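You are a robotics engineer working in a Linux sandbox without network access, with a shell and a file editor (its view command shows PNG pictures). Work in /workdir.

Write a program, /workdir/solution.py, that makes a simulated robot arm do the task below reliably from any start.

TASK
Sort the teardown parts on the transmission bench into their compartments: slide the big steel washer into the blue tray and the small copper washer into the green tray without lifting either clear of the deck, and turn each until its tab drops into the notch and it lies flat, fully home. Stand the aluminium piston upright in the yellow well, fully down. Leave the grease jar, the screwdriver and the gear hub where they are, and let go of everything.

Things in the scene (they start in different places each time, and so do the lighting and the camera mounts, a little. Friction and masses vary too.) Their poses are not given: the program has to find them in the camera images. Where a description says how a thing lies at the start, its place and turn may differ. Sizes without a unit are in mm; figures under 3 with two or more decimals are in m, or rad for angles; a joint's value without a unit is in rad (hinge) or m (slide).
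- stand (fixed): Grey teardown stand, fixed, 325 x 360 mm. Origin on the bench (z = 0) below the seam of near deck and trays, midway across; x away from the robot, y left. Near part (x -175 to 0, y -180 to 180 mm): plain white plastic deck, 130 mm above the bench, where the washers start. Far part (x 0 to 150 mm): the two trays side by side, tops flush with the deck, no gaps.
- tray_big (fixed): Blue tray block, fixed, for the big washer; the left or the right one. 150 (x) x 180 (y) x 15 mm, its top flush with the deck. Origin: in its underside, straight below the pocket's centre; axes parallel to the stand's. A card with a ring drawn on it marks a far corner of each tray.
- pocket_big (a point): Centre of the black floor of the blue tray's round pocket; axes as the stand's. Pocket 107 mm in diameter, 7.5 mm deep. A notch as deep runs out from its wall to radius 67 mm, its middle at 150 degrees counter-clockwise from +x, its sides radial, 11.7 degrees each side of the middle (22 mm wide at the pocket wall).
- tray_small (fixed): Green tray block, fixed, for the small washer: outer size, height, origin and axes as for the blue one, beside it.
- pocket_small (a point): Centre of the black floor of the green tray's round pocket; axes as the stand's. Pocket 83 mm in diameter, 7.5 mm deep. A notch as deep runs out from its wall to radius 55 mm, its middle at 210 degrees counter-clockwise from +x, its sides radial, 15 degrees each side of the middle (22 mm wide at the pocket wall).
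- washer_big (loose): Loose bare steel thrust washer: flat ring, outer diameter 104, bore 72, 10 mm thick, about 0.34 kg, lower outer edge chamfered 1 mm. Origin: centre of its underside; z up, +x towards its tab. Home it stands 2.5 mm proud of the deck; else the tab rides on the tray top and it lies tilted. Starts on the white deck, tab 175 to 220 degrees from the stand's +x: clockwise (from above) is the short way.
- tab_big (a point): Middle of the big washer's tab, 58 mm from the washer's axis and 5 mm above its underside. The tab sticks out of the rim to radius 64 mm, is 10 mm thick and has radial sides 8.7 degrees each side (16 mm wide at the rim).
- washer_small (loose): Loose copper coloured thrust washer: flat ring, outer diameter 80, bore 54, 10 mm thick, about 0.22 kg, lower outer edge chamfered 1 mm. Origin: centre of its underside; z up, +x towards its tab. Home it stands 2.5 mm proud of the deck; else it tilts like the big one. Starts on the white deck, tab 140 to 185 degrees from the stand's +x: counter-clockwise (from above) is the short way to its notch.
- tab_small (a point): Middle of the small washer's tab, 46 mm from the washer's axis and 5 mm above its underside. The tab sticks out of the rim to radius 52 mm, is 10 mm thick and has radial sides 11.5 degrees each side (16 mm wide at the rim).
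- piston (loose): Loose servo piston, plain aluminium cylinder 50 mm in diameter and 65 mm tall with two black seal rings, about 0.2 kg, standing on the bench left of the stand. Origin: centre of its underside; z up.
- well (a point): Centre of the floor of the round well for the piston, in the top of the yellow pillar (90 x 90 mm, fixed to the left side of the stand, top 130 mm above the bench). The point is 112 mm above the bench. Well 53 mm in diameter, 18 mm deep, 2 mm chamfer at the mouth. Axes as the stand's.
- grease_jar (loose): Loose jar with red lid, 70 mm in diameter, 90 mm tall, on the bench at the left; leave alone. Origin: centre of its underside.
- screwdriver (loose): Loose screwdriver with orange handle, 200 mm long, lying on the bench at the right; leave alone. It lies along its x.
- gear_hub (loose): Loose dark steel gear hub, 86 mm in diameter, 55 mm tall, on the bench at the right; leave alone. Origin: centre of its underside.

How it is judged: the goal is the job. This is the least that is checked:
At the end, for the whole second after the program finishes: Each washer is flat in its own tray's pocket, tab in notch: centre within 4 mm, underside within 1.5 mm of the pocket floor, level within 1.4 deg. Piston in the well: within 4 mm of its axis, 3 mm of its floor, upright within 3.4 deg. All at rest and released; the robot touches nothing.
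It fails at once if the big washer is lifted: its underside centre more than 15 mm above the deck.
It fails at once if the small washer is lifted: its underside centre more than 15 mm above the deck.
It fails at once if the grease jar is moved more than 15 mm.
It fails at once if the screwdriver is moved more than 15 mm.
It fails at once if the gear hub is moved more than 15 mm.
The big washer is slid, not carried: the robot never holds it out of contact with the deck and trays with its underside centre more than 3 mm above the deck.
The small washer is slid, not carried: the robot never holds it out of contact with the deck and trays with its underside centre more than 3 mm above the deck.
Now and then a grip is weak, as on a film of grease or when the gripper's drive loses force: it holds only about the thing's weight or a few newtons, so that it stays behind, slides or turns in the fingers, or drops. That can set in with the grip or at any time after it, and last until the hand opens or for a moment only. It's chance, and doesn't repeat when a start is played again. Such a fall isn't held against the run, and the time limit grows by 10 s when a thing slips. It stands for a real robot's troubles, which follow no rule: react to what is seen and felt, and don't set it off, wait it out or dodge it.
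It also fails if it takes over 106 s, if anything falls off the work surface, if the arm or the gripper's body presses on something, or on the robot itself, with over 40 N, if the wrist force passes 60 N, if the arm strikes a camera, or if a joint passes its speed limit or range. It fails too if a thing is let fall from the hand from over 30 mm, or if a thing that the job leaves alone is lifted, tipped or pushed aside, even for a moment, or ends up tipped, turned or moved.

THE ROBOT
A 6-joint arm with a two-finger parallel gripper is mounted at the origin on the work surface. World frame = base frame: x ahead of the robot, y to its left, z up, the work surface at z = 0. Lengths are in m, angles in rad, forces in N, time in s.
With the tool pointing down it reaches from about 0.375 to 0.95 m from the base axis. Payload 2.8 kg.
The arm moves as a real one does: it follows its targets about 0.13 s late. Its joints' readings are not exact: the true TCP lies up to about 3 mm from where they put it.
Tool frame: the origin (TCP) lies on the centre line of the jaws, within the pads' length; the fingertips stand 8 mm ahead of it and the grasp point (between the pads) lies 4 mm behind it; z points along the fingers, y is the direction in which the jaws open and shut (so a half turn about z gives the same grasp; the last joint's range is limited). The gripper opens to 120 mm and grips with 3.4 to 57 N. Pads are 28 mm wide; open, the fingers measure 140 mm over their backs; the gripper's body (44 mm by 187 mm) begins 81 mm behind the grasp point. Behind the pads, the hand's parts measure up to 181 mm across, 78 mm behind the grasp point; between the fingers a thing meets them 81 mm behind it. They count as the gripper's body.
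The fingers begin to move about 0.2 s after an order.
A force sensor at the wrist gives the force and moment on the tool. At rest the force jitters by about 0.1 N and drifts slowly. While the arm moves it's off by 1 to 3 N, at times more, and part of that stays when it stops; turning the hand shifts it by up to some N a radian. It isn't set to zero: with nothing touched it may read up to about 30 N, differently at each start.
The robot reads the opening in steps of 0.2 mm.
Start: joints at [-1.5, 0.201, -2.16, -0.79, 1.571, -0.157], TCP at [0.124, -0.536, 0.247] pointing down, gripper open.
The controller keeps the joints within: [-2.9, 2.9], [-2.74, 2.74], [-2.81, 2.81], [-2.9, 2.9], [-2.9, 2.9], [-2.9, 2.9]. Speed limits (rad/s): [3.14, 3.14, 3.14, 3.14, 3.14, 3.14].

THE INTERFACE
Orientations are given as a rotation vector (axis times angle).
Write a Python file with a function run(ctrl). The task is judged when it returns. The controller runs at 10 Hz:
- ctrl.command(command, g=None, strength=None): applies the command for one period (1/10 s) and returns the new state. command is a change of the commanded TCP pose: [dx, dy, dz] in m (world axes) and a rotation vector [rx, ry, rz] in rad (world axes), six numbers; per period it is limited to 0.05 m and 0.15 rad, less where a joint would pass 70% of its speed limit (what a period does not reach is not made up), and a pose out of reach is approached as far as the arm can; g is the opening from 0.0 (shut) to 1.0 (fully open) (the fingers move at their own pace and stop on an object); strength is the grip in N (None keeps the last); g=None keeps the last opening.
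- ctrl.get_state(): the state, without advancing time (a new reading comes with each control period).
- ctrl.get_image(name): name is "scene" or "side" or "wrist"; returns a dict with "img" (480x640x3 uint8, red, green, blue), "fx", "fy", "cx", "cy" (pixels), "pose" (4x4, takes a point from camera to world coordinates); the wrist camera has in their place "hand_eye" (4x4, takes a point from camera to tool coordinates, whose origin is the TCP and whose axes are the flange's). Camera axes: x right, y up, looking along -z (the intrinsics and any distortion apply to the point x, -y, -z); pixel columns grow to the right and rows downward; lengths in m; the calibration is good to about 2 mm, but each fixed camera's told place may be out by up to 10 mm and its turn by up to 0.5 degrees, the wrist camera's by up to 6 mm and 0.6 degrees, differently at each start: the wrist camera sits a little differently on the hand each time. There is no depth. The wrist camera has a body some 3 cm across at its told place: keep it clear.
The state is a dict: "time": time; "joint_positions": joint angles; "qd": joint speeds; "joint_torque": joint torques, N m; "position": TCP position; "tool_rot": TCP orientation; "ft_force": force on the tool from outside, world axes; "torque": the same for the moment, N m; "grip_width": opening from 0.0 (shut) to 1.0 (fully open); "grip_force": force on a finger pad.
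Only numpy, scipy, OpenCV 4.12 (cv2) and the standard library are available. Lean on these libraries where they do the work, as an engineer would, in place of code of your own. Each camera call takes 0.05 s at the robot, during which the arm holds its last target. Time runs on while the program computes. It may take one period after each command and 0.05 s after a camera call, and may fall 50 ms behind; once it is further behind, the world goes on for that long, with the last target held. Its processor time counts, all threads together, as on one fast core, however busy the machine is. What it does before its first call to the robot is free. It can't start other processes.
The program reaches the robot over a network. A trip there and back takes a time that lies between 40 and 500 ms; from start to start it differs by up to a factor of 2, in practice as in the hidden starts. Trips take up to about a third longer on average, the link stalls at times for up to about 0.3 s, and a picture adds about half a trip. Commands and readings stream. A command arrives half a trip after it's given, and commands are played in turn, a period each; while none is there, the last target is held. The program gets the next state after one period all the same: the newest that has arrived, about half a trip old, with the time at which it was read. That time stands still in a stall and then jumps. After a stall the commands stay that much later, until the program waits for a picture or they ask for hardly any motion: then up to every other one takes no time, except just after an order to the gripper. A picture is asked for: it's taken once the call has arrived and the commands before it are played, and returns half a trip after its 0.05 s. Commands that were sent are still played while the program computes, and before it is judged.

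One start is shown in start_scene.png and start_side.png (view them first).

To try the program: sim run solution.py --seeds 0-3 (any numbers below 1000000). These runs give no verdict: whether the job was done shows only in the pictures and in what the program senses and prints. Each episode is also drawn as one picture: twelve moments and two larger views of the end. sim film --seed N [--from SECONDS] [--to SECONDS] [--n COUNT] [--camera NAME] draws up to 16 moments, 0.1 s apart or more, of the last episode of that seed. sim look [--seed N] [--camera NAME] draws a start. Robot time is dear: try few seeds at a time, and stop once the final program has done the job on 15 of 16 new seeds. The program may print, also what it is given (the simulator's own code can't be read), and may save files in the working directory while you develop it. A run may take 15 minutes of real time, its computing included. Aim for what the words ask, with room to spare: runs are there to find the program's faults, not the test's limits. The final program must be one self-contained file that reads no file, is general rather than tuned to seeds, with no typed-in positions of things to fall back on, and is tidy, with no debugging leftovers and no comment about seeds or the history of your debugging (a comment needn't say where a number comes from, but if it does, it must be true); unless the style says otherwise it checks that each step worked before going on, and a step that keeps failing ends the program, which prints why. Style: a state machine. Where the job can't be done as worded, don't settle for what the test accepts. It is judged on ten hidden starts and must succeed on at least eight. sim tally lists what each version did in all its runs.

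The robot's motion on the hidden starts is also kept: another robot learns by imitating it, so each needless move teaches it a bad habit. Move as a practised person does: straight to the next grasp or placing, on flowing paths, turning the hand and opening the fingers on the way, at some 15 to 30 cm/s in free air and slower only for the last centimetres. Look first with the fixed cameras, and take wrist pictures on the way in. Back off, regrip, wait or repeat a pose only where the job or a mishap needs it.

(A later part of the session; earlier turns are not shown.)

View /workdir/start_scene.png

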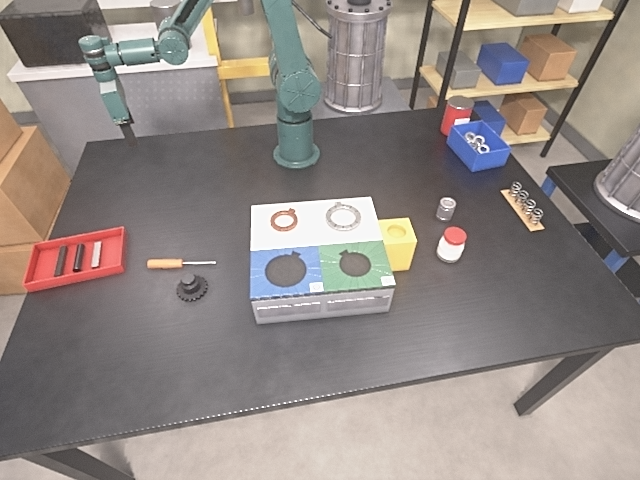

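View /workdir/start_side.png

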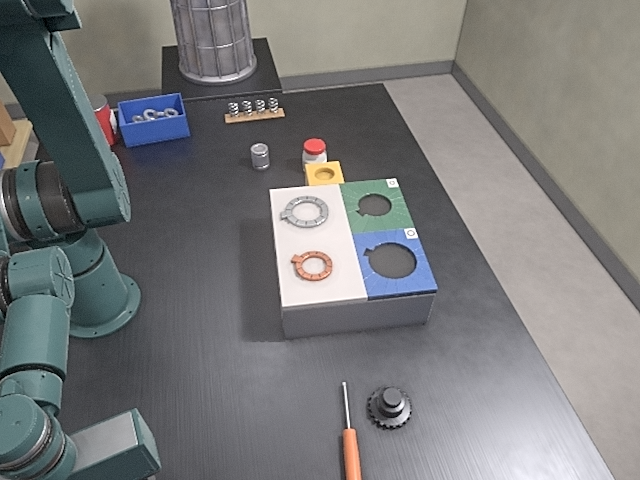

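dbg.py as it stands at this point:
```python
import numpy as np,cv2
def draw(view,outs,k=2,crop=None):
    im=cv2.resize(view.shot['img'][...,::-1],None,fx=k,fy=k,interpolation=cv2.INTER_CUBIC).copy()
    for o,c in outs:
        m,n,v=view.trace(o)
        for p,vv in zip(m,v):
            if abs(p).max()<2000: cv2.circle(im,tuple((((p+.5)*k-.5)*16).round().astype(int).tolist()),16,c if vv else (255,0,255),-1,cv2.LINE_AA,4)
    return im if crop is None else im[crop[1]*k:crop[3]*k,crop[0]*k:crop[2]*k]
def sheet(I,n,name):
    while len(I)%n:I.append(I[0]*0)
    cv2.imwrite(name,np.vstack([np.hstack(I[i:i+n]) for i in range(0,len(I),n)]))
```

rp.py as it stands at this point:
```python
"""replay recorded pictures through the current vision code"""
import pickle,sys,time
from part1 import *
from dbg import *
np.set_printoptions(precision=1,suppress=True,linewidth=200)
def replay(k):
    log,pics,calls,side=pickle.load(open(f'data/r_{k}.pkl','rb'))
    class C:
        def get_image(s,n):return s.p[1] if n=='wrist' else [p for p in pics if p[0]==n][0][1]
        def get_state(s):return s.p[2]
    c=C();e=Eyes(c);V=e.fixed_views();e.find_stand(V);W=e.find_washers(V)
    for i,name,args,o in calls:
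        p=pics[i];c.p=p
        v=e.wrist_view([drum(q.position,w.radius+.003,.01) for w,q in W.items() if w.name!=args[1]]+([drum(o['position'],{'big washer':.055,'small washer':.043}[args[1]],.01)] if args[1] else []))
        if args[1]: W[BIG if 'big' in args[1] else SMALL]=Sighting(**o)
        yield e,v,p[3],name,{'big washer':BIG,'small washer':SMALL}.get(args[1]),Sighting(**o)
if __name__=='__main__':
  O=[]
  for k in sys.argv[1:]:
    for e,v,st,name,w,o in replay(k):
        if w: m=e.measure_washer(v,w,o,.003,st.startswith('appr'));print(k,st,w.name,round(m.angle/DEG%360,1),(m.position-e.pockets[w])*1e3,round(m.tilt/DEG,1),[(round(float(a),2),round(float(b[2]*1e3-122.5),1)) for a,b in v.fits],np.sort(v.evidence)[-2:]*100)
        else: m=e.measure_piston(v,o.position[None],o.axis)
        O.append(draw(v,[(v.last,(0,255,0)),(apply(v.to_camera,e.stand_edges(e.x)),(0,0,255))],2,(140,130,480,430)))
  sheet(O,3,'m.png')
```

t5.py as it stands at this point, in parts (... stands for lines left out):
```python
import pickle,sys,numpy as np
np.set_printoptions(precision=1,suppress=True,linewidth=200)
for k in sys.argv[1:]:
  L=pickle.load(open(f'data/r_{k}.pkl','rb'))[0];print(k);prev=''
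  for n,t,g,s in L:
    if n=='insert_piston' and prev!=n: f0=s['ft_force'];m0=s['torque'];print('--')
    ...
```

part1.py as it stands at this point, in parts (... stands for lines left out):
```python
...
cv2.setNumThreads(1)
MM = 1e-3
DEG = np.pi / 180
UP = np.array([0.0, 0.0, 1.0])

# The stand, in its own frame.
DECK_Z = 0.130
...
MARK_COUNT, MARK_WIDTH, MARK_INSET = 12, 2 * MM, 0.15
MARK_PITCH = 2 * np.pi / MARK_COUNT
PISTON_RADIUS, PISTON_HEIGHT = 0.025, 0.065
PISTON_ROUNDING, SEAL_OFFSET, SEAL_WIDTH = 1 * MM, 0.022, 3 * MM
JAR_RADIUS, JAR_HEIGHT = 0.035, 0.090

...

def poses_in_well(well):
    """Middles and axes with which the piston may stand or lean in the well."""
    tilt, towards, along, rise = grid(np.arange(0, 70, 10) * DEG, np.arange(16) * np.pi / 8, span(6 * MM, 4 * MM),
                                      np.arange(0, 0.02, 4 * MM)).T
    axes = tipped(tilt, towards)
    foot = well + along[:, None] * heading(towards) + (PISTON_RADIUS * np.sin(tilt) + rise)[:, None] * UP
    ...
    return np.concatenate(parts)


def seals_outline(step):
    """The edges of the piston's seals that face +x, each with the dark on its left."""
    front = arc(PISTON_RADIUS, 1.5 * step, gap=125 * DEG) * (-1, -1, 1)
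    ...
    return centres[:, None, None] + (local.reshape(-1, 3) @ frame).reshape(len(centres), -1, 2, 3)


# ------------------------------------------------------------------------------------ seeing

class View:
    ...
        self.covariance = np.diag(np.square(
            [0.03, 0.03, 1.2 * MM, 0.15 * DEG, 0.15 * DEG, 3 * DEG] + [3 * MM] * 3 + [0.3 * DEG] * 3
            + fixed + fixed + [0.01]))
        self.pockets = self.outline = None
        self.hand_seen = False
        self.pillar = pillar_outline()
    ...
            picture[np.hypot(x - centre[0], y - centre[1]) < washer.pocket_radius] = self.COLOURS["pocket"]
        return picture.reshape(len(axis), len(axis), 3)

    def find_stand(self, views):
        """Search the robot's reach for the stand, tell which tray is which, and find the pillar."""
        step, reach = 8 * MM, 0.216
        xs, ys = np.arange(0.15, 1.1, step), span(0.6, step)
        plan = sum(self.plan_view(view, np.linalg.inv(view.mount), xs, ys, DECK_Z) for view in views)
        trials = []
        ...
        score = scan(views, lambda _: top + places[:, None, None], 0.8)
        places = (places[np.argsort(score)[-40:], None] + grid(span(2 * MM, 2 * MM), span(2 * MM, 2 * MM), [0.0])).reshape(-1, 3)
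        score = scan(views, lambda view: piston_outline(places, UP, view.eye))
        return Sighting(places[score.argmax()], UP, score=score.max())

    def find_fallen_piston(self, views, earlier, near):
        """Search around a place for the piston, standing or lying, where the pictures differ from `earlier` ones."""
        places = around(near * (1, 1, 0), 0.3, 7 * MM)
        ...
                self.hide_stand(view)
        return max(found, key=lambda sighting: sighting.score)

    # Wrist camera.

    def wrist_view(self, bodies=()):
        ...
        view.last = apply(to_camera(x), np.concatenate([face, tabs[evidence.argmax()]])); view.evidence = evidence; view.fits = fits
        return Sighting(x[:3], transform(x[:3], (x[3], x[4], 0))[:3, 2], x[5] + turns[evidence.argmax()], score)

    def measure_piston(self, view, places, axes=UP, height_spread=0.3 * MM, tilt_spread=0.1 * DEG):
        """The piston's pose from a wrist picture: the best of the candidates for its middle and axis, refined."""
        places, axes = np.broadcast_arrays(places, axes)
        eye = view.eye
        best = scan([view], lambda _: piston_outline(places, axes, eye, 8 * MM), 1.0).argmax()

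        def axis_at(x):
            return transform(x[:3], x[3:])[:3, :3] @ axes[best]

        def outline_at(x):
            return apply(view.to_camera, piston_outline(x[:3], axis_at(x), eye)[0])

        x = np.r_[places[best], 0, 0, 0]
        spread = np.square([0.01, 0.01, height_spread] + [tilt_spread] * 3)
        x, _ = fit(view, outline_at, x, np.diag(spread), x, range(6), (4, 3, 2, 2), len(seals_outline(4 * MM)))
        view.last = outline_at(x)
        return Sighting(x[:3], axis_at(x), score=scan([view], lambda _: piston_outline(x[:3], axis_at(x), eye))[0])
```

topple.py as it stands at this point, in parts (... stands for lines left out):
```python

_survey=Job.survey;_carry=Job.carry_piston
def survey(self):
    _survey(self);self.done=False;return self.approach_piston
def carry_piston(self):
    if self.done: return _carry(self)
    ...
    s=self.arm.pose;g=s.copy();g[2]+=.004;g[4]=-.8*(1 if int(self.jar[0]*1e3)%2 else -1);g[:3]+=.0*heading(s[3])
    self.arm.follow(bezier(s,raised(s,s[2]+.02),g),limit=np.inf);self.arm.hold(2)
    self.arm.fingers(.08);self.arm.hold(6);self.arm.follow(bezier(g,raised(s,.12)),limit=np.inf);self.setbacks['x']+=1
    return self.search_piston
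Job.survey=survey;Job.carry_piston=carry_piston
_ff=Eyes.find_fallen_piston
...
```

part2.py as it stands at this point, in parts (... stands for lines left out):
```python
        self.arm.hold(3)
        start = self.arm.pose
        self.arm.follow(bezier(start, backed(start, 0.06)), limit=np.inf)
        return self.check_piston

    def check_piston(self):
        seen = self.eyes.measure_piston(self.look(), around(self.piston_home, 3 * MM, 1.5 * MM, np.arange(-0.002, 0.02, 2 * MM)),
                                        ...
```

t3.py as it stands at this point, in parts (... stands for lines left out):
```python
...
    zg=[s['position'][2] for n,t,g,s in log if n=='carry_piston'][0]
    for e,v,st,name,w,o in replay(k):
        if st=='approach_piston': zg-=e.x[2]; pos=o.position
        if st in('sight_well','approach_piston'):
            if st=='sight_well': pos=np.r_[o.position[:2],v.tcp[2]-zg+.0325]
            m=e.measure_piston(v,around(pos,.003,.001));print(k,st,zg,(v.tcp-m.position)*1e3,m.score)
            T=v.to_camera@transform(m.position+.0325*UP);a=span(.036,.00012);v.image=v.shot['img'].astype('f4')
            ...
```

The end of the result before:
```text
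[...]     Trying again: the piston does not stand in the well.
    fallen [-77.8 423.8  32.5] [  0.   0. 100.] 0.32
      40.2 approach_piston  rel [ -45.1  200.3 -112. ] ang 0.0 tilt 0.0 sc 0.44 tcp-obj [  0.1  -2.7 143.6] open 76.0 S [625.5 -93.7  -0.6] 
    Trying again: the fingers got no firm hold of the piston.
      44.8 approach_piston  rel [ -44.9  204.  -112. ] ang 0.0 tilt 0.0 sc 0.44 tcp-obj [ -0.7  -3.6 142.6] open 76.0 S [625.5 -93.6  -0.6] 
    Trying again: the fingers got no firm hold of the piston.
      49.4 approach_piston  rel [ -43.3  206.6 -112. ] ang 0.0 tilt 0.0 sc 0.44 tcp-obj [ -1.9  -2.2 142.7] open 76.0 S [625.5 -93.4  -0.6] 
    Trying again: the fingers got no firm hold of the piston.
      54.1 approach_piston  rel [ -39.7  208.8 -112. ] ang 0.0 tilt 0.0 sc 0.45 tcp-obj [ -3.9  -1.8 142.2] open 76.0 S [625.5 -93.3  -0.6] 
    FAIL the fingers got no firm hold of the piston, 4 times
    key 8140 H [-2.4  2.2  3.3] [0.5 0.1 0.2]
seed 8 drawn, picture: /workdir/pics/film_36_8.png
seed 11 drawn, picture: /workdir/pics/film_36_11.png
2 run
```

```bash
cd /workdir; cat > t6.py <<'E'
import pickle,sys,cv2,numpy as np
from dbg import sheet
O=[]
for k in sys.argv[1:]:
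    log,pics,calls,side=pickle.load(open(f'data/r_{k}.pkl','rb'))
    for i,p in enumerate(pics):
        if 'piston' in p[3] or 'well' in p[3]:
            im=p[1]['img'][...,::-1].copy()
            if p[0]!='wrist': im=cv2.resize(im[100:340,200:520],(640,480))
            cv2.putText(im,f'{k} {i} {p[3]}',(5,20),0,.7,(0,255,255),2);O.append(cv2.resize(im,(426,320),interpolation=cv2.INTER_AREA))
sheet(O,5,'m.png')
E
python3 t6.py 89601 18720 8140
```

View /workdir/m.png

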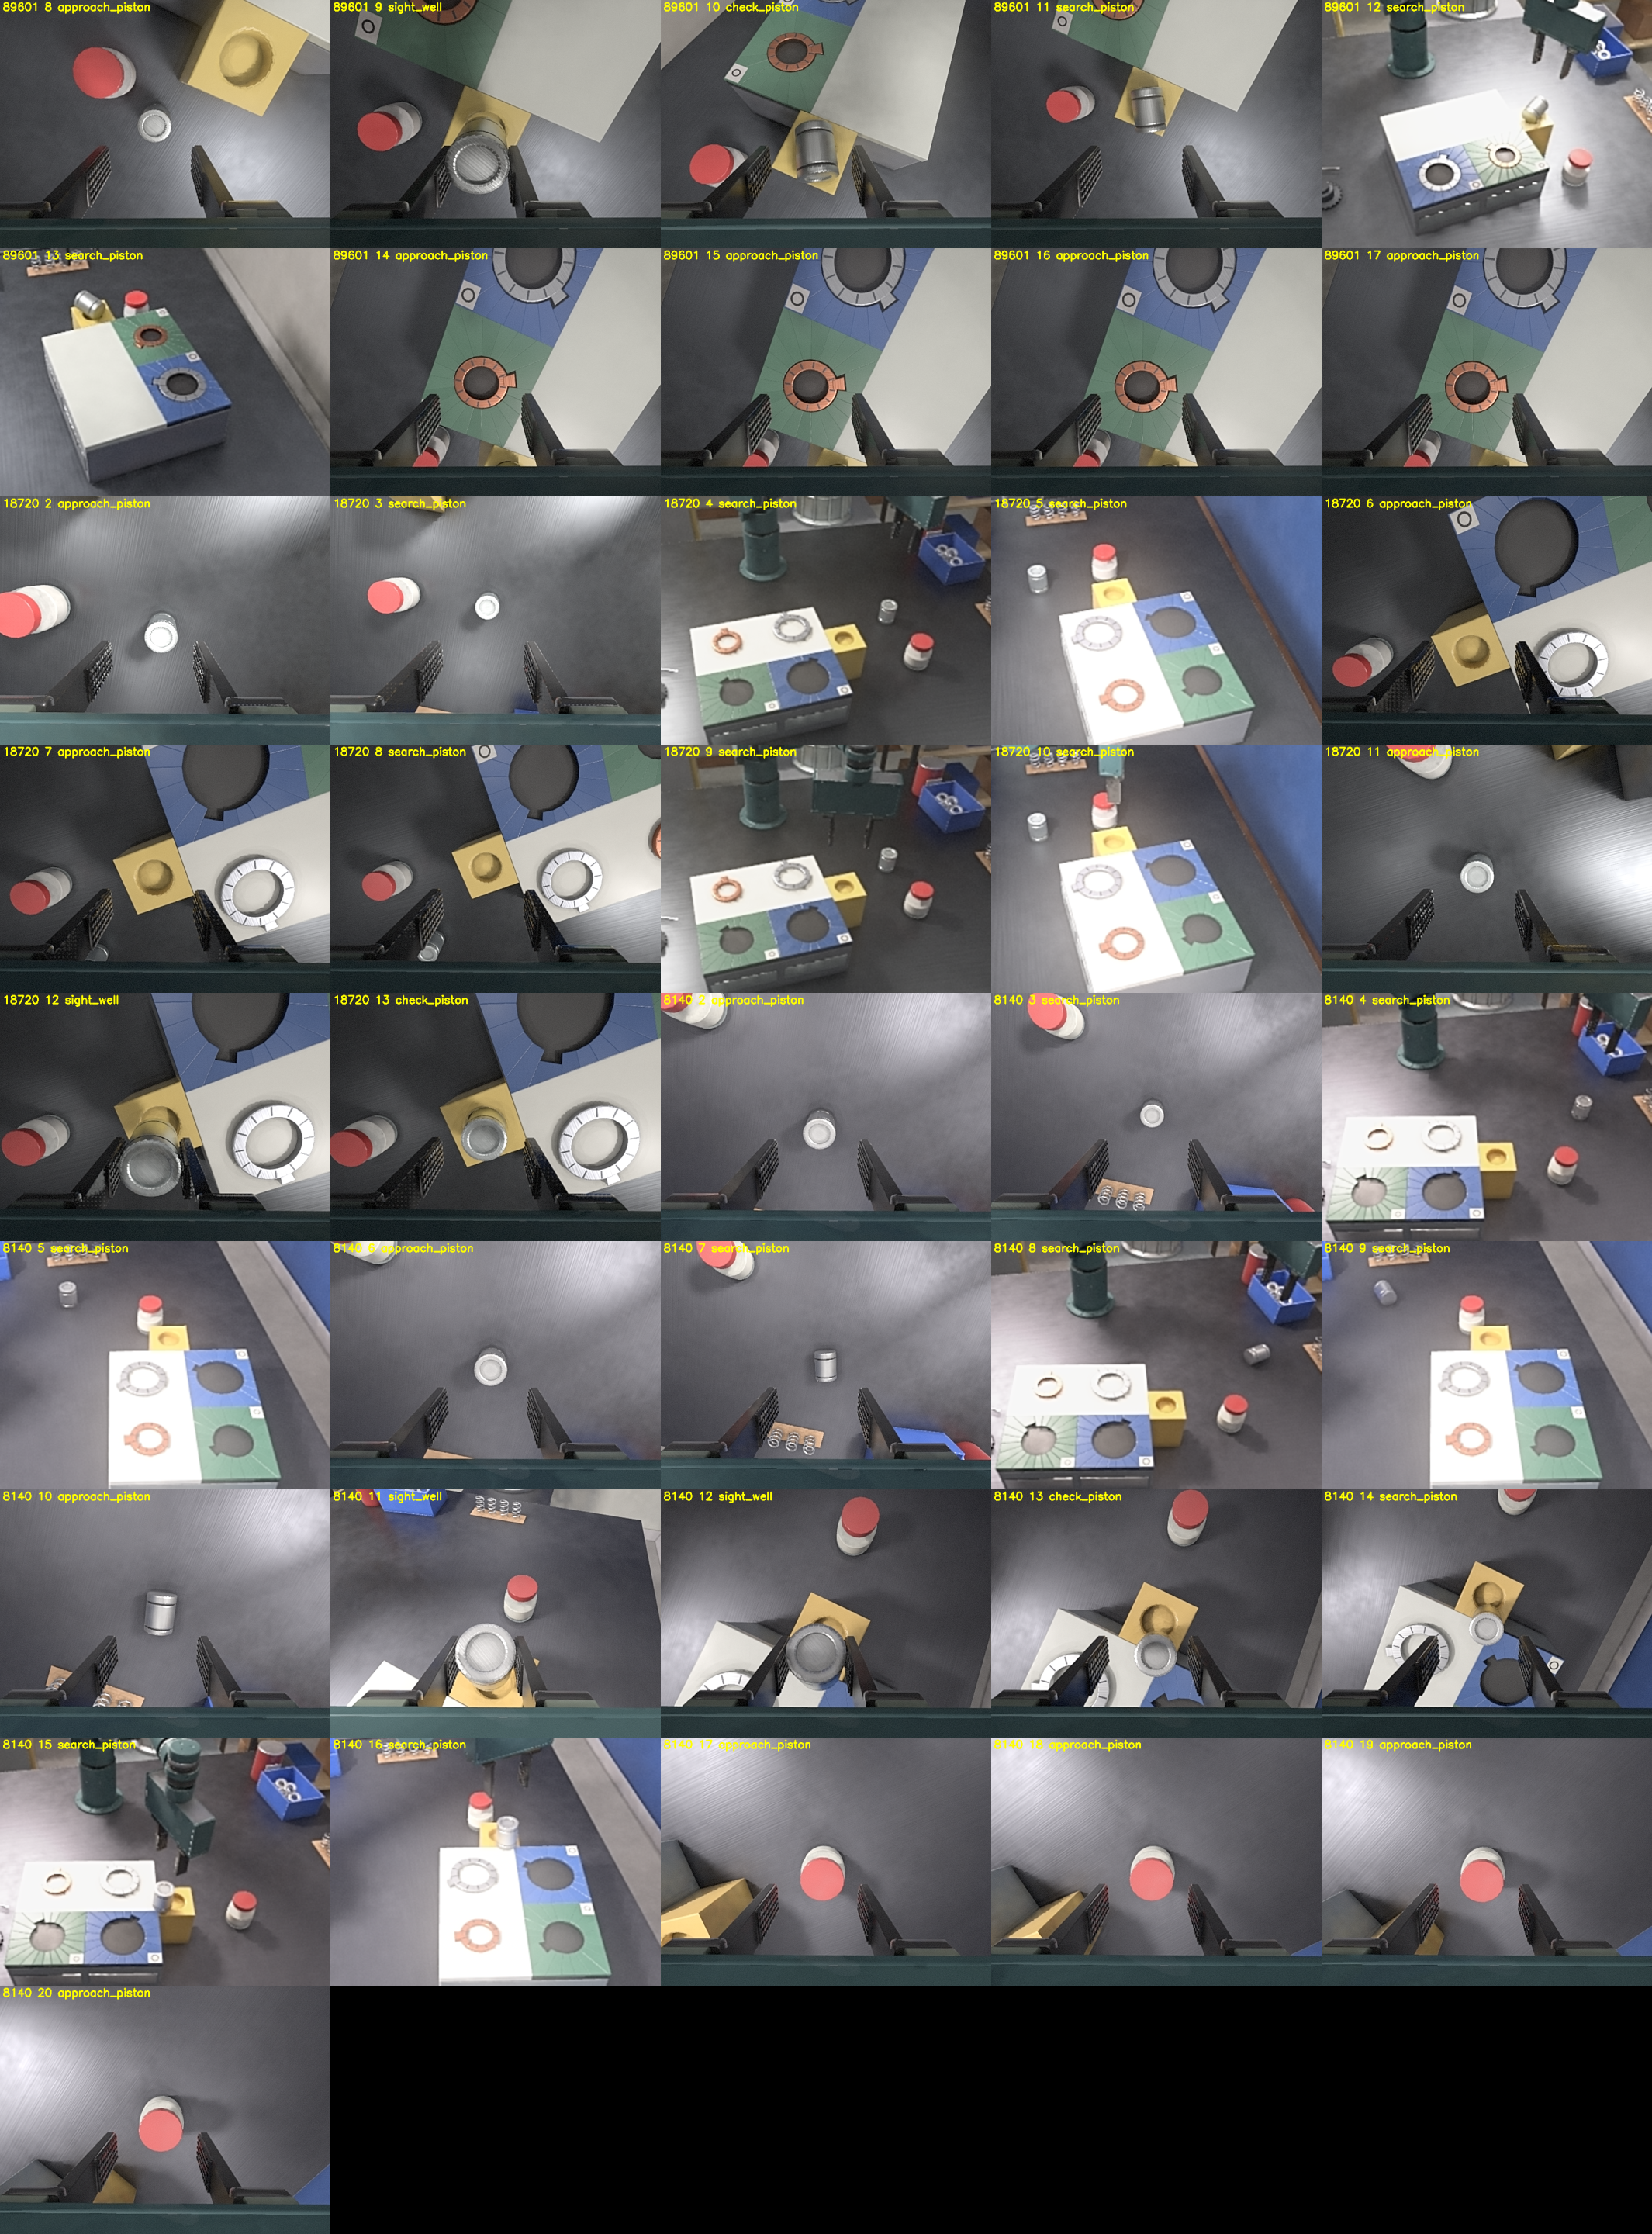

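```bash
cd /workdir; python3 - <<'E'
import pickle,cv2,numpy as np
from dbg import sheet
P=pickle.load(open('data/r_8140.pkl','rb'))[1];Q=pickle.load(open('data/r_89601.pkl','rb'))[1]
def z(p,x,y,r): return cv2.resize(p[1]['img'][y-r:y+r,x-r:x+r,::-1],(600,600),interpolation=cv2.INTER_CUBIC)
sheet([z(P[10],311,240,60),z(P[7],318,242,50),z(P[8],458,213,20),z(P[9],261,149,20),z(Q[10],300,290,80),z(Q[11],305,210,60)],3,'m.png')
E
```

View /workdir/m.png

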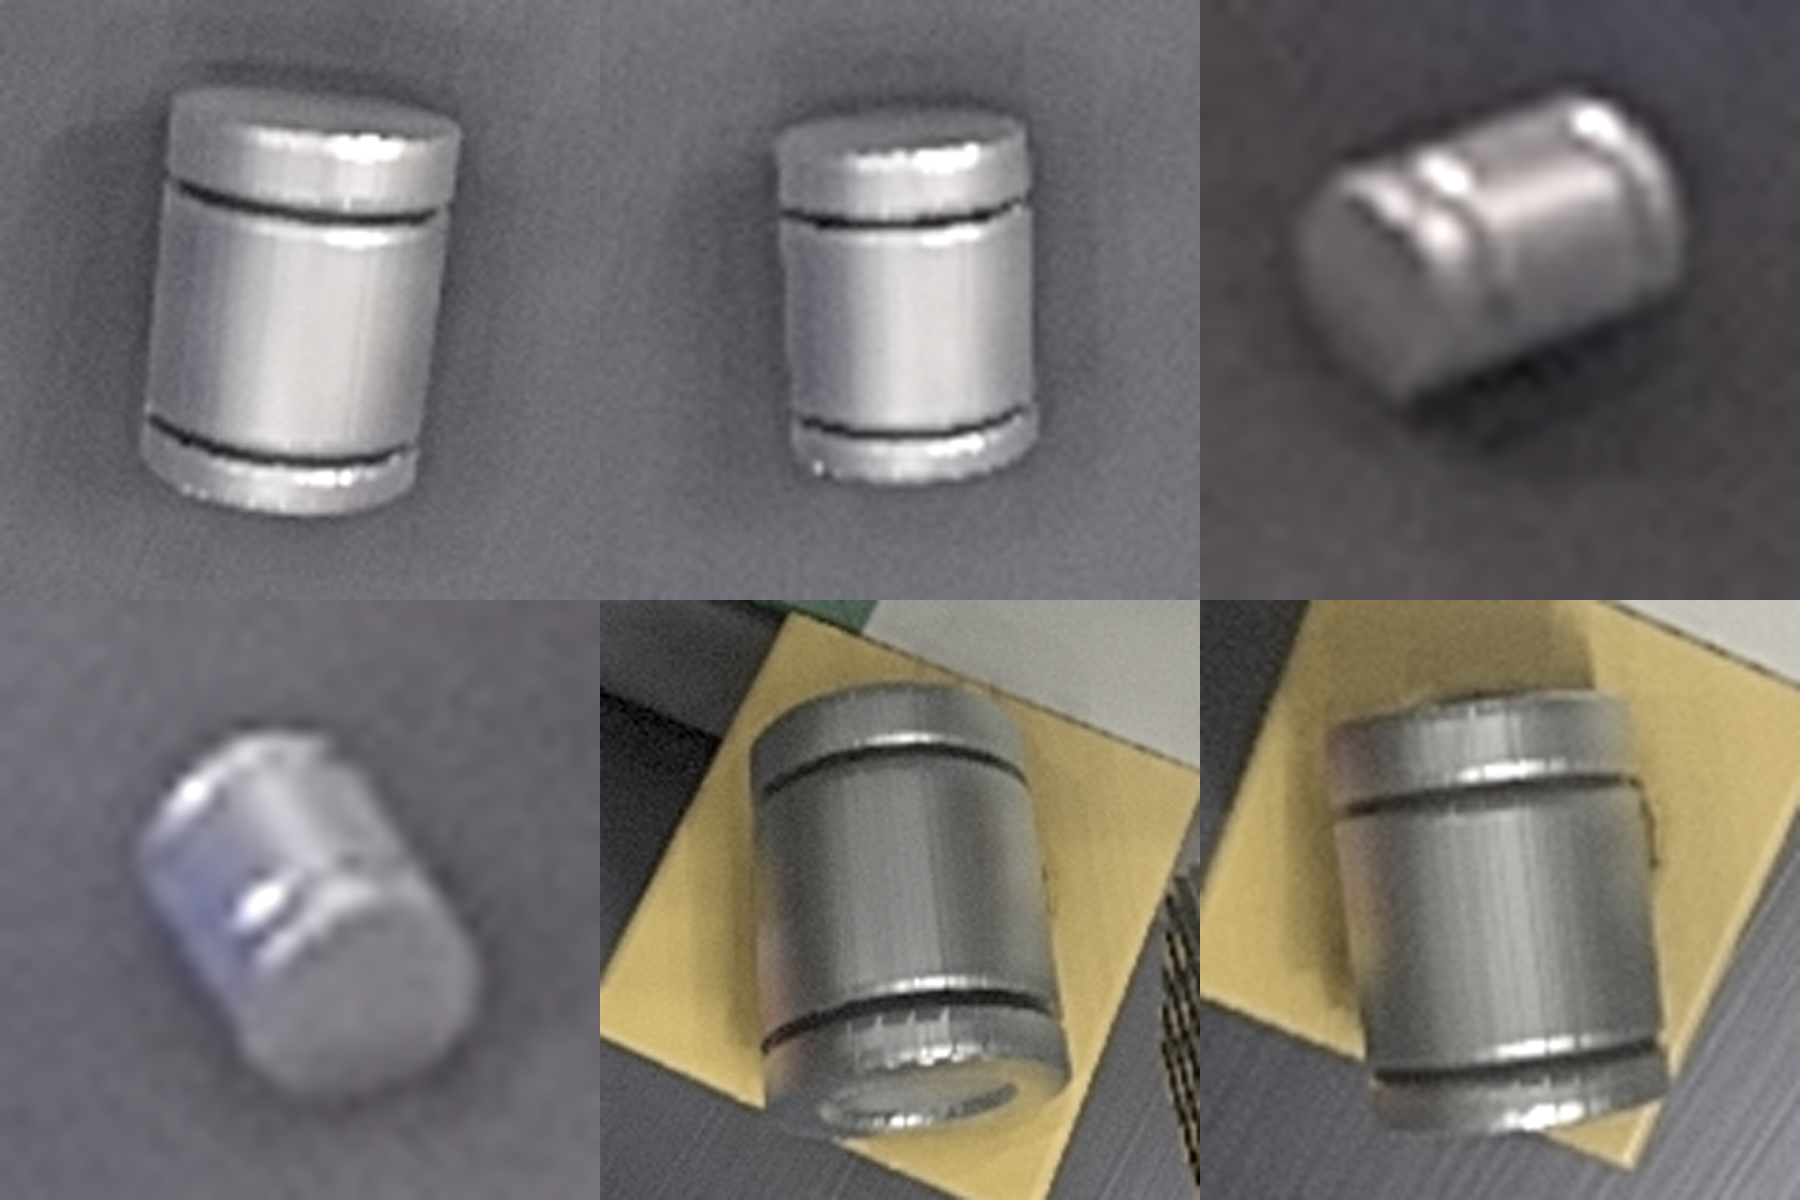

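```bash
cd /workdir; python3 - <<'E'
s=open('part1.py').read()
a=s.index('def seals_outline');b=s.index('# ------------------------------------------------------------------------------------ seeing')
s=s[:a]+'''def seal_outline(step):
    """The edges of a seal about the origin that face +x, each with the dark on its left."""
    front = arc(PISTON_RADIUS, 1.5 * step, gap=120 * DEG) * (-1, -1, 1)
    return np.concatenate([front - SEAL_WIDTH / 2 * UP, front[:, ::-1] + SEAL_WIDTH / 2 * UP])


def piston_outline(middles, axes, eye, step=4 * MM):
    """Outlines (m, n, 2, 3) of pistons with the given middles and axes, as seen from `eye`.

    The two seals come first. Pieces on a side that faces away from the eye are put out of sight.
    """
    middles, axes = np.broadcast_arrays(np.atleast_2d(middles), np.atleast_2d(axes))
    sight = eye - middles
    nearer = axes * np.where(np.sum(sight * axes, 1, keepdims=True) < 0, -1, 1)
    across = np.cross(nearer, sight)
    across /= np.linalg.norm(across, axis=1, keepdims=True)
    frame = np.stack([np.cross(across, nearer), across, nearer], 1)
    rim, half = PISTON_RADIUS - PISTON_ROUNDING / 2, PISTON_HEIGHT / 2 - PISTON_ROUNDING
    seal, near_rim = seal_outline(step), arc(rim, step) + half * UP
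    far_rim = arc(rim, 1.5 * step, gap=100 * DEG) * (-1, -1, 1) - half * UP
    sides = np.concatenate([polyline([(0, y, -half), (0, y, half)], 1.5 * step) for y in (-PISTON_RADIUS, PISTON_RADIUS)])
    local = np.concatenate([seal, seal, far_rim, sides, near_rim])
    heights = np.r_[np.repeat(SEAL_HEIGHTS, len(seal)), np.zeros(len(local) - 2 * len(seal))]
    outlines = (local.reshape(-1, 3) @ frame).reshape(len(middles), -1, 2, 3)
    outlines += (middles[:, None] + heights[:, None] * axes[:, None])[:, :, None]

    facing = np.r_[local[:2 * len(seal) + len(far_rim), :, 0].mean(1) / PISTON_RADIUS, np.full(len(sides), 0.8)]
    off_axis = np.sum(sight * frame[:, 0], 1, keepdims=True)
    grazing = (off_axis * facing - PISTON_RADIUS) / np.linalg.norm(sight, axis=1, keepdims=True)
    least = np.where(heights[:len(facing)] != 0, 0.13, 0.03)
    outlines[:, :len(facing)][grazing < least] = OUT_OF_SIGHT
    return outlines


'''+s[b:]
s=s.replace("PISTON_ROUNDING, SEAL_OFFSET, SEAL_WIDTH = 1 * MM, 0.022, 3 * MM","PISTON_ROUNDING = 1 * MM\nSEAL_HEIGHTS, SEAL_WIDTH = (0.023, -0.0187), 2.8 * MM      # from the piston's middle")
s=s.replace("UP = np.array([0.0, 0.0, 1.0])","UP = np.array([0.0, 0.0, 1.0])\nOUT_OF_SIGHT = (0.0, 0.0, 10.0)")
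a=s.index('    def measure_piston')
s=s[:a]+'''    def measure_piston(self, view, places, axes=UP, height_spread=0.3 * MM, tilt_spread=0.1 * DEG):
        """The piston's pose from a wrist picture: the best of the candidates for its middle and axis, refined."""
        places, axes = np.broadcast_arrays(places, axes)
        rough = scan([view], lambda _: piston_outline(places, axes, view.eye, 8 * MM), 1.0)
        spread = np.diag(np.square([0.01, 0.01, height_spread] + [tilt_spread] * 3))
        found = []
        for best in np.argsort(rough)[-3:]:
            outline = piston_outline(places[best], axes[best], view.eye)[0] - places[best]
            start = np.r_[places[best], 0, 0, 0]
            x, _ = fit(view, lambda x: apply(view.to_camera @ transform(x[:3], x[3:]), outline), start, spread, start,
                       range(6), (4, 3, 2, 2), dark_left=2 * len(seal_outline(4 * MM)))
            axis = transform(x[:3], x[3:])[:3, :3] @ axes[best]
            found.append(Sighting(x[:3], axis, score=scan([view], lambda _: piston_outline(x[:3], axis, view.eye))[0]))
        seen = max(found, key=lambda sighting: sighting.score)
        view.last = apply(view.to_camera, piston_outline(seen.position, seen.axis, view.eye)[0])
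        return seen
'''
a=s.index('    def find_fallen_piston');b=s.index('    # Wrist camera.')
s=s[:a]+'''    def find_fallen_piston(self, wrist, near, others):
        """Search around a place for the piston: in the well, or standing or lying on the stand or the bench.

        Only spots that look different from the start, or that are close to that place, are tried.
        `others` are the bodies of things that are not to be taken for it.
        """
        views = self.fixed_views()
        changes = [cv2.blur((cv2.absdiff(view.image, first.image).max(2) > 18).astype(np.float32), (7, 7))
                   for view, first in zip(views, self.first_views)]
        for view, first in zip(views, self.first_views):
            view.to_camera = first.to_camera
        for view in views + [wrist]:
            for body in others:
                view.hide(apply(view.to_camera, body), 1)

        def best_of(middles, axes):
            middles, axes = np.broadcast_arrays(middles, axes)
            changed = np.max([cv2.remap(change, view.pixels(apply(view.to_camera, middles))[None].astype(np.float32), None,
                                        cv2.INTER_LINEAR)[0] for view, change in zip(views, changes)], 0) > 0.35
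            likely = changed | (np.linalg.norm(middles - self.first_piston, axis=1) < 0.015)
            if not likely.any():
                return Sighting(near, UP)
            middles, axes = middles[likely], axes[likely]
            rough = scan(views + [wrist], lambda view: piston_outline(middles, axes, view.eye, 12 * MM), 1.2).argsort()[-4:]
            shifts = around(0.0, 4 * MM, 2 * MM)
            middles, axes = (middles[rough, None] + shifts).reshape(-1, 3), np.repeat(axes[rough], len(shifts), 0)
            score = scan(views + [wrist], lambda view: piston_outline(middles, axes, view.eye, 6 * MM), 0.7)
            return Sighting(middles[score.argmax()], axes[score.argmax()], score=score.max())

        spots = around(near * (1, 1, 0), 0.35, 7 * MM)
        gap = np.minimum(box_distance(spots, *STAND_BOX), box_distance(spots, *pillar_box(self.well)))
        lies = [(PISTON_HEIGHT / 2, UP)] + [(PISTON_RADIUS, axis) for axis in heading(np.arange(12) * np.pi / 12)]
        found = [best_of(*poses_in_well(self.well))]
        found += [best_of(spots[gap == 0] + (DECK_Z + height) * UP, axis) for height, axis in lies]
        for view in views + [wrist]:
            self.hide_stand(view)
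        found += [best_of(spots[gap > 0.02] + height * UP, axis) for height, axis in lies]
        self.found = found
        return max(found, key=lambda sighting: sighting.score)

'''+s[b:]
s=s.replace('''    def find_stand(self, views):
        """Search the robot's reach for the stand, tell which tray is which, and find the pillar."""
''','''    def find_stand(self, views):
        """Search the robot's reach for the stand, tell which tray is which, and find the pillar."""
        self.first_views = views
''').replace("self.pockets = self.outline = None","self.pockets = self.outline = self.first_views = self.first_piston = None")
s=s.replace('''        return Sighting(places[score.argmax()], UP, score=score.max())

    def find_fallen''','''        self.first_piston = places[score.argmax()]
        return Sighting(self.first_piston, UP, score=score.max())

    def find_fallen''')
s=s.replace("grid(np.arange(0, 70, 10) * DEG, np.arange(16) * np.pi / 8, span(6 * MM, 4 * MM),\n                                      np.arange(0, 0.02, 4 * MM))","grid(np.arange(0, 80, 10) * DEG, np.arange(16) * np.pi / 8, span(0.012, 6 * MM),\n                                      np.arange(0, 0.02, 6 * MM))")
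open('part1.py','w').write(s)
E
cat > t7.py <<'E'
import sys
from rp import *
def run(k):
    log,pics,calls,side=pickle.load(open(f'data/r_{k}.pkl','rb'))
    class C:
        def get_image(s,n):return [p for p in pics[s.i:] if p[0]==n][0][1]
        def get_state(s):return pics[s.i][2]
    c=C();c.i=0;e=Eyes(c);V=e.fixed_views();e.find_stand(V);W=e.find_washers(V);jar=e.find_jar(V);P=e.find_piston(V,jar);print(k,'fixed',P.position*1e3,round(P.score,2))
    for i,p in enumerate(pics):
        if p[0]!='wrist':continue
        v=View(p[1],None,None);_,e.x,v.to_camera,v.hidden=p[4];c.i=i;st=p[3]
        cl=[Sighting(**x[3]) for x in calls if x[0]==i];tcp=apply(np.linalg.inv(e.stand),p[2]['position']);T=Rotation.from_rotvec(p[2]['tool_rot']).apply([0,1,0]);yaw=np.arctan2(T[1],T[0])+np.pi/2-e.x[5]
        t=time.process_time();R=[]
        if 'washer' in st: W[BIG if 'big' in [x for x in calls if x[0]==i][0][2][1] else SMALL]=cl[0];continue
        if st=='approach_piston':
            if cl[0].tilt<.1: R=[e.measure_piston(v,around(cl[0].position,.02,.002))]
            else: R=[e.measure_piston(v,around(cl[0].position,.02,.002),s*cl[0].axis,MM,6*DEG) for s in(1,-1)]
        if st=='check_piston': R=[e.measure_piston(v,around(e.well+.0325*UP,3*MM,1.5*MM,np.arange(-0.002,0.02,2*MM)),UP,2*MM)]
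        if st=='sight_well':
            ex=tcp-.006*UP;along,tilt,drop=grid(span(0.012,2*MM),span(40*DEG,5*DEG),np.arange(-0.024,0.012,4*MM)).T
            R=[e.measure_piston(v,around(ex,3*MM,MM)),e.measure_piston(v,around(ex,3*MM,1.5*MM,np.arange(-0.03,0.016,2*MM)),UP,2*MM),e.measure_piston(v,ex+np.outer(along,heading(yaw))+np.outer(drop,UP),tipped(tilt,yaw),2*MM,2*DEG)]
            for r in R:r.position=r.position-ex
        if st=='search_piston':
            R=[e.find_fallen_piston(v,tcp,[drum(jar,JAR_RADIUS,JAR_HEIGHT)]+[drum(s.position,w.radius,.01) for w,s in W.items()])];r=R[0];v.last=apply(v.to_camera,piston_outline(r.position,r.axis,v.eye)[0]);print('   ',np.sort([f.score for f in e.found])[::-1][:8]*100)
        print(' ',i,st,*[f"| {r.position*1e3} t{r.tilt/DEG:.1f} a{np.degrees(np.arctan2(r.axis[1],r.axis[0])):.0f} s{r.score:.2f}" for r in R],round(time.process_time()-t,2))
        im=draw(v,[(v.last,(0,255,0))],2,(170,130,470,430));cv2.putText(im,f'{k} {i} {st}',(5,25),0,.8,(0,255,255),2);O.append(cv2.resize(im,(400,400),interpolation=cv2.INTER_AREA))
O=[]
for k in sys.argv[1:]:run(k)
sheet(O,6,'m.png')
E
OMP_NUM_THREADS=1 python3 t7.py 72441 37 74810 89601 18720 8140
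```

View /workdir/m.png

```text
72441 fixed [-132.   441.    32.5] 0.41
  8 approach_piston | [-135.3  444.6   32.5] t0.0 a126 s0.58 0.02
  9 sight_well | [ 0.7 -2.  -0.1] t0.0 a98 s0.57 | [ 0.7 -1.7 -0.7] t0.0 a101 s0.57 | [ 0.6 -1.8 -0.6] t0.3 a69 s0.58 0.13
  10 sight_well | [-1.  -1.   0.1] t0.0 a-161 s0.21 | [ 2.2 -2.8 -8.8] t0.0 a-31 s0.26 | [-0.5  1.3 -2.6] t13.8 a116 s0.44 0.19
  11 sight_well | [-1.7  3.5  0. ] t0.0 a66 s0.33 | [ 0.1 -0.4  9.3] t0.0 a103 s0.49 | [-0.9  1.   6.2] t1.9 a142 s0.56 0.15
  12 check_piston | [-28.9 226.  145.5] t0.0 a59 s0.51 0.03
37 fixed [-232.   343.    32.5] 0.55
  8 approach_piston | [-228.4  348.7   32.5] t0.0 a67 s0.58 0.03
  9 sight_well | [-0.1 -1.3  0.1] t0.0 a72 s0.50 | [-0.5 -1.9  1.8] t0.0 a54 s0.55 | [-0.1 -0.5 -2.8] t0.9 a29 s0.51 0.15
  10 check_piston | [-30.  224.7 144.1] t0.0 a-103 s0.53 0.03
74810 fixed [-140.   413.    32.5] 0.53
  8 approach_piston | [-144.4  410.5   32.5] t0.0 a-55 s0.54 0.04
  9 sight_well | [-0.1 -0.2  0.1] t0.0 a116 s0.67 | [ 0.  -0.4  0.7] t0.0 a127 s0.67 | [ 0.1 -0.5  0.8] t0.2 a157 s0.68 0.15
  10 check_piston | [-30.  224.2 145.6] t0.0 a74 s0.55 0.03
89601 fixed [ 24.  347.   32.5] 0.61
  8 approach_piston | [ 24.3 354.   32.5] t0.0 a114 s0.55 0.03
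  9 sight_well | [1.  2.5 0. ] t0.0 a13 s0.30 | [  2.8  -3.1 -25.4] t0.0 a105 s0.42 | [  4.2 -10.    0.8] t0.4 a59 s0.59 0.12
  10 check_piston | [-31.1 222.  148.4] t0.0 a121 s0.34 0.04
    [34.9 25.2 24.1 23.4 23.1 20.5 20.3 19.5]
  11 search_piston | [-27.5 223.3 148.3] t10.0 a-113 s0.35 4.85
  14 approach_piston | [ 73.8  71.8 162.5] t0.0 a113 s0.43 0.03
  15 approach_piston | [ 73.2  72.7 162.5] t0.0 a106 s0.49 0.03
  16 approach_piston | [ 75.2  72.1 162.5] t0.0 a-161 s0.50 0.03
  17 approach_piston | [ 75.2  72.1 162.5] t0.0 a-115 s0.50 0.02
18720 fixed [-200.   465.    32.5] 0.53
  2 approach_piston | [-205.7  472.    32.5] t0.0 a90 s0.71 0.03
    [36.7 27.6 26.8 25.8 25.2 24.1 24.  22.7]
  3 search_piston | [-193.   451.    32.5] t0.0 a0 s0.37 3.33
  6 approach_piston | [-29.  220.8 152.1] t51.5 a-19 s0.34 | [-27.2 218.7 152. ] t51.6 a161 s0.35 0.07
  7 approach_piston | [-33.4 222.7 152. ] t47.9 a-22 s0.33 | [-31.1 225.5 152. ] t50.1 a155 s0.35 0.06
    [44.8 29.  26.5 25.6 22.6 22.6 21.8 21.5]
  8 search_piston | [-192.9  443.6   32.5] t0.0 a0 s0.45 2.98
  11 approach_piston | [-196.5  446.6   32.6] t0.0 a5 s0.70 0.03
  12 sight_well | [ 0.2  0.  -0.1] t0.0 a125 s0.64 | [ 0.   0.1 -0.6] t0.0 a129 s0.63 | [ 0.1 -0.2 -0.2] t0.6 a87 s0.65 0.14
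  13 check_piston | [-29.9 224.7 143.9] t0.0 a91 s0.57 0.03
8140 fixed [-306.   541.    32.5] 0.49
  2 approach_piston | [-303.5  549.1   32.5] t0.0 a-67 s0.55 0.04
    [42.4 28.3 28.  26.6 26.  24.8 24.6 23.3]
  3 search_piston | [-302.9  541.    32.5] t0.0 a0 s0.42 4.68
  6 approach_piston | [-303.8  547.1   32.6] t0.0 a-41 s0.63 0.03
    [37.2 29.3 28.2 28.  25.2 25.1 24.8 24.7]
  7 search_piston | [-323.   569.9   25. ] t90.0 a120 s0.37 4.47
  10 approach_piston | [-320.3  570.7   24.7] t89.9 a114 s0.82 | [-321.   572.3   24.7] t84.6 a-67 s0.66 0.06
  11 sight_well | [-2.5  3.3 -0. ] t0.0 a-98 s0.38 | [  0.1  -0.6 -12.3] t0.0 a-82 s0.51 | [ -4.3  11.6 -16.1] t40.3 a-66 s0.59 0.14
  12 sight_well | [-0.5  3.1 -0. ] t0.0 a-76 s0.20 | [ -0.7   0.2 -14.3] t0.0 a8 s0.25 | [  0.6  -1.8 -12.4] t10.2 a-65 s0.51 0.13
  13 check_piston | [-29.9 226.3 142.4] t0.0 a-46 s0.19 0.03
    [28.9 25.4 24.  23.8 23.8 23.7 23.5 21.7]
  14 search_piston | [-18.1 191.7 162.5] t0.0 a0 s0.29 3.31
  17 approach_piston | [-75.9 424.6  32.5] t0.0 a-18 s0.46 0.03
  18 approach_piston | [-76.  428.7  32.5] t0.0 a130 s0.44 0.03
  19 approach_piston | [-75.3 430.7  32.5] t0.0 a143 s0.43 0.03
  20 approach_piston | [-71.1 433.3  32.5] t0.0 a131 s0.47 0.03
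```

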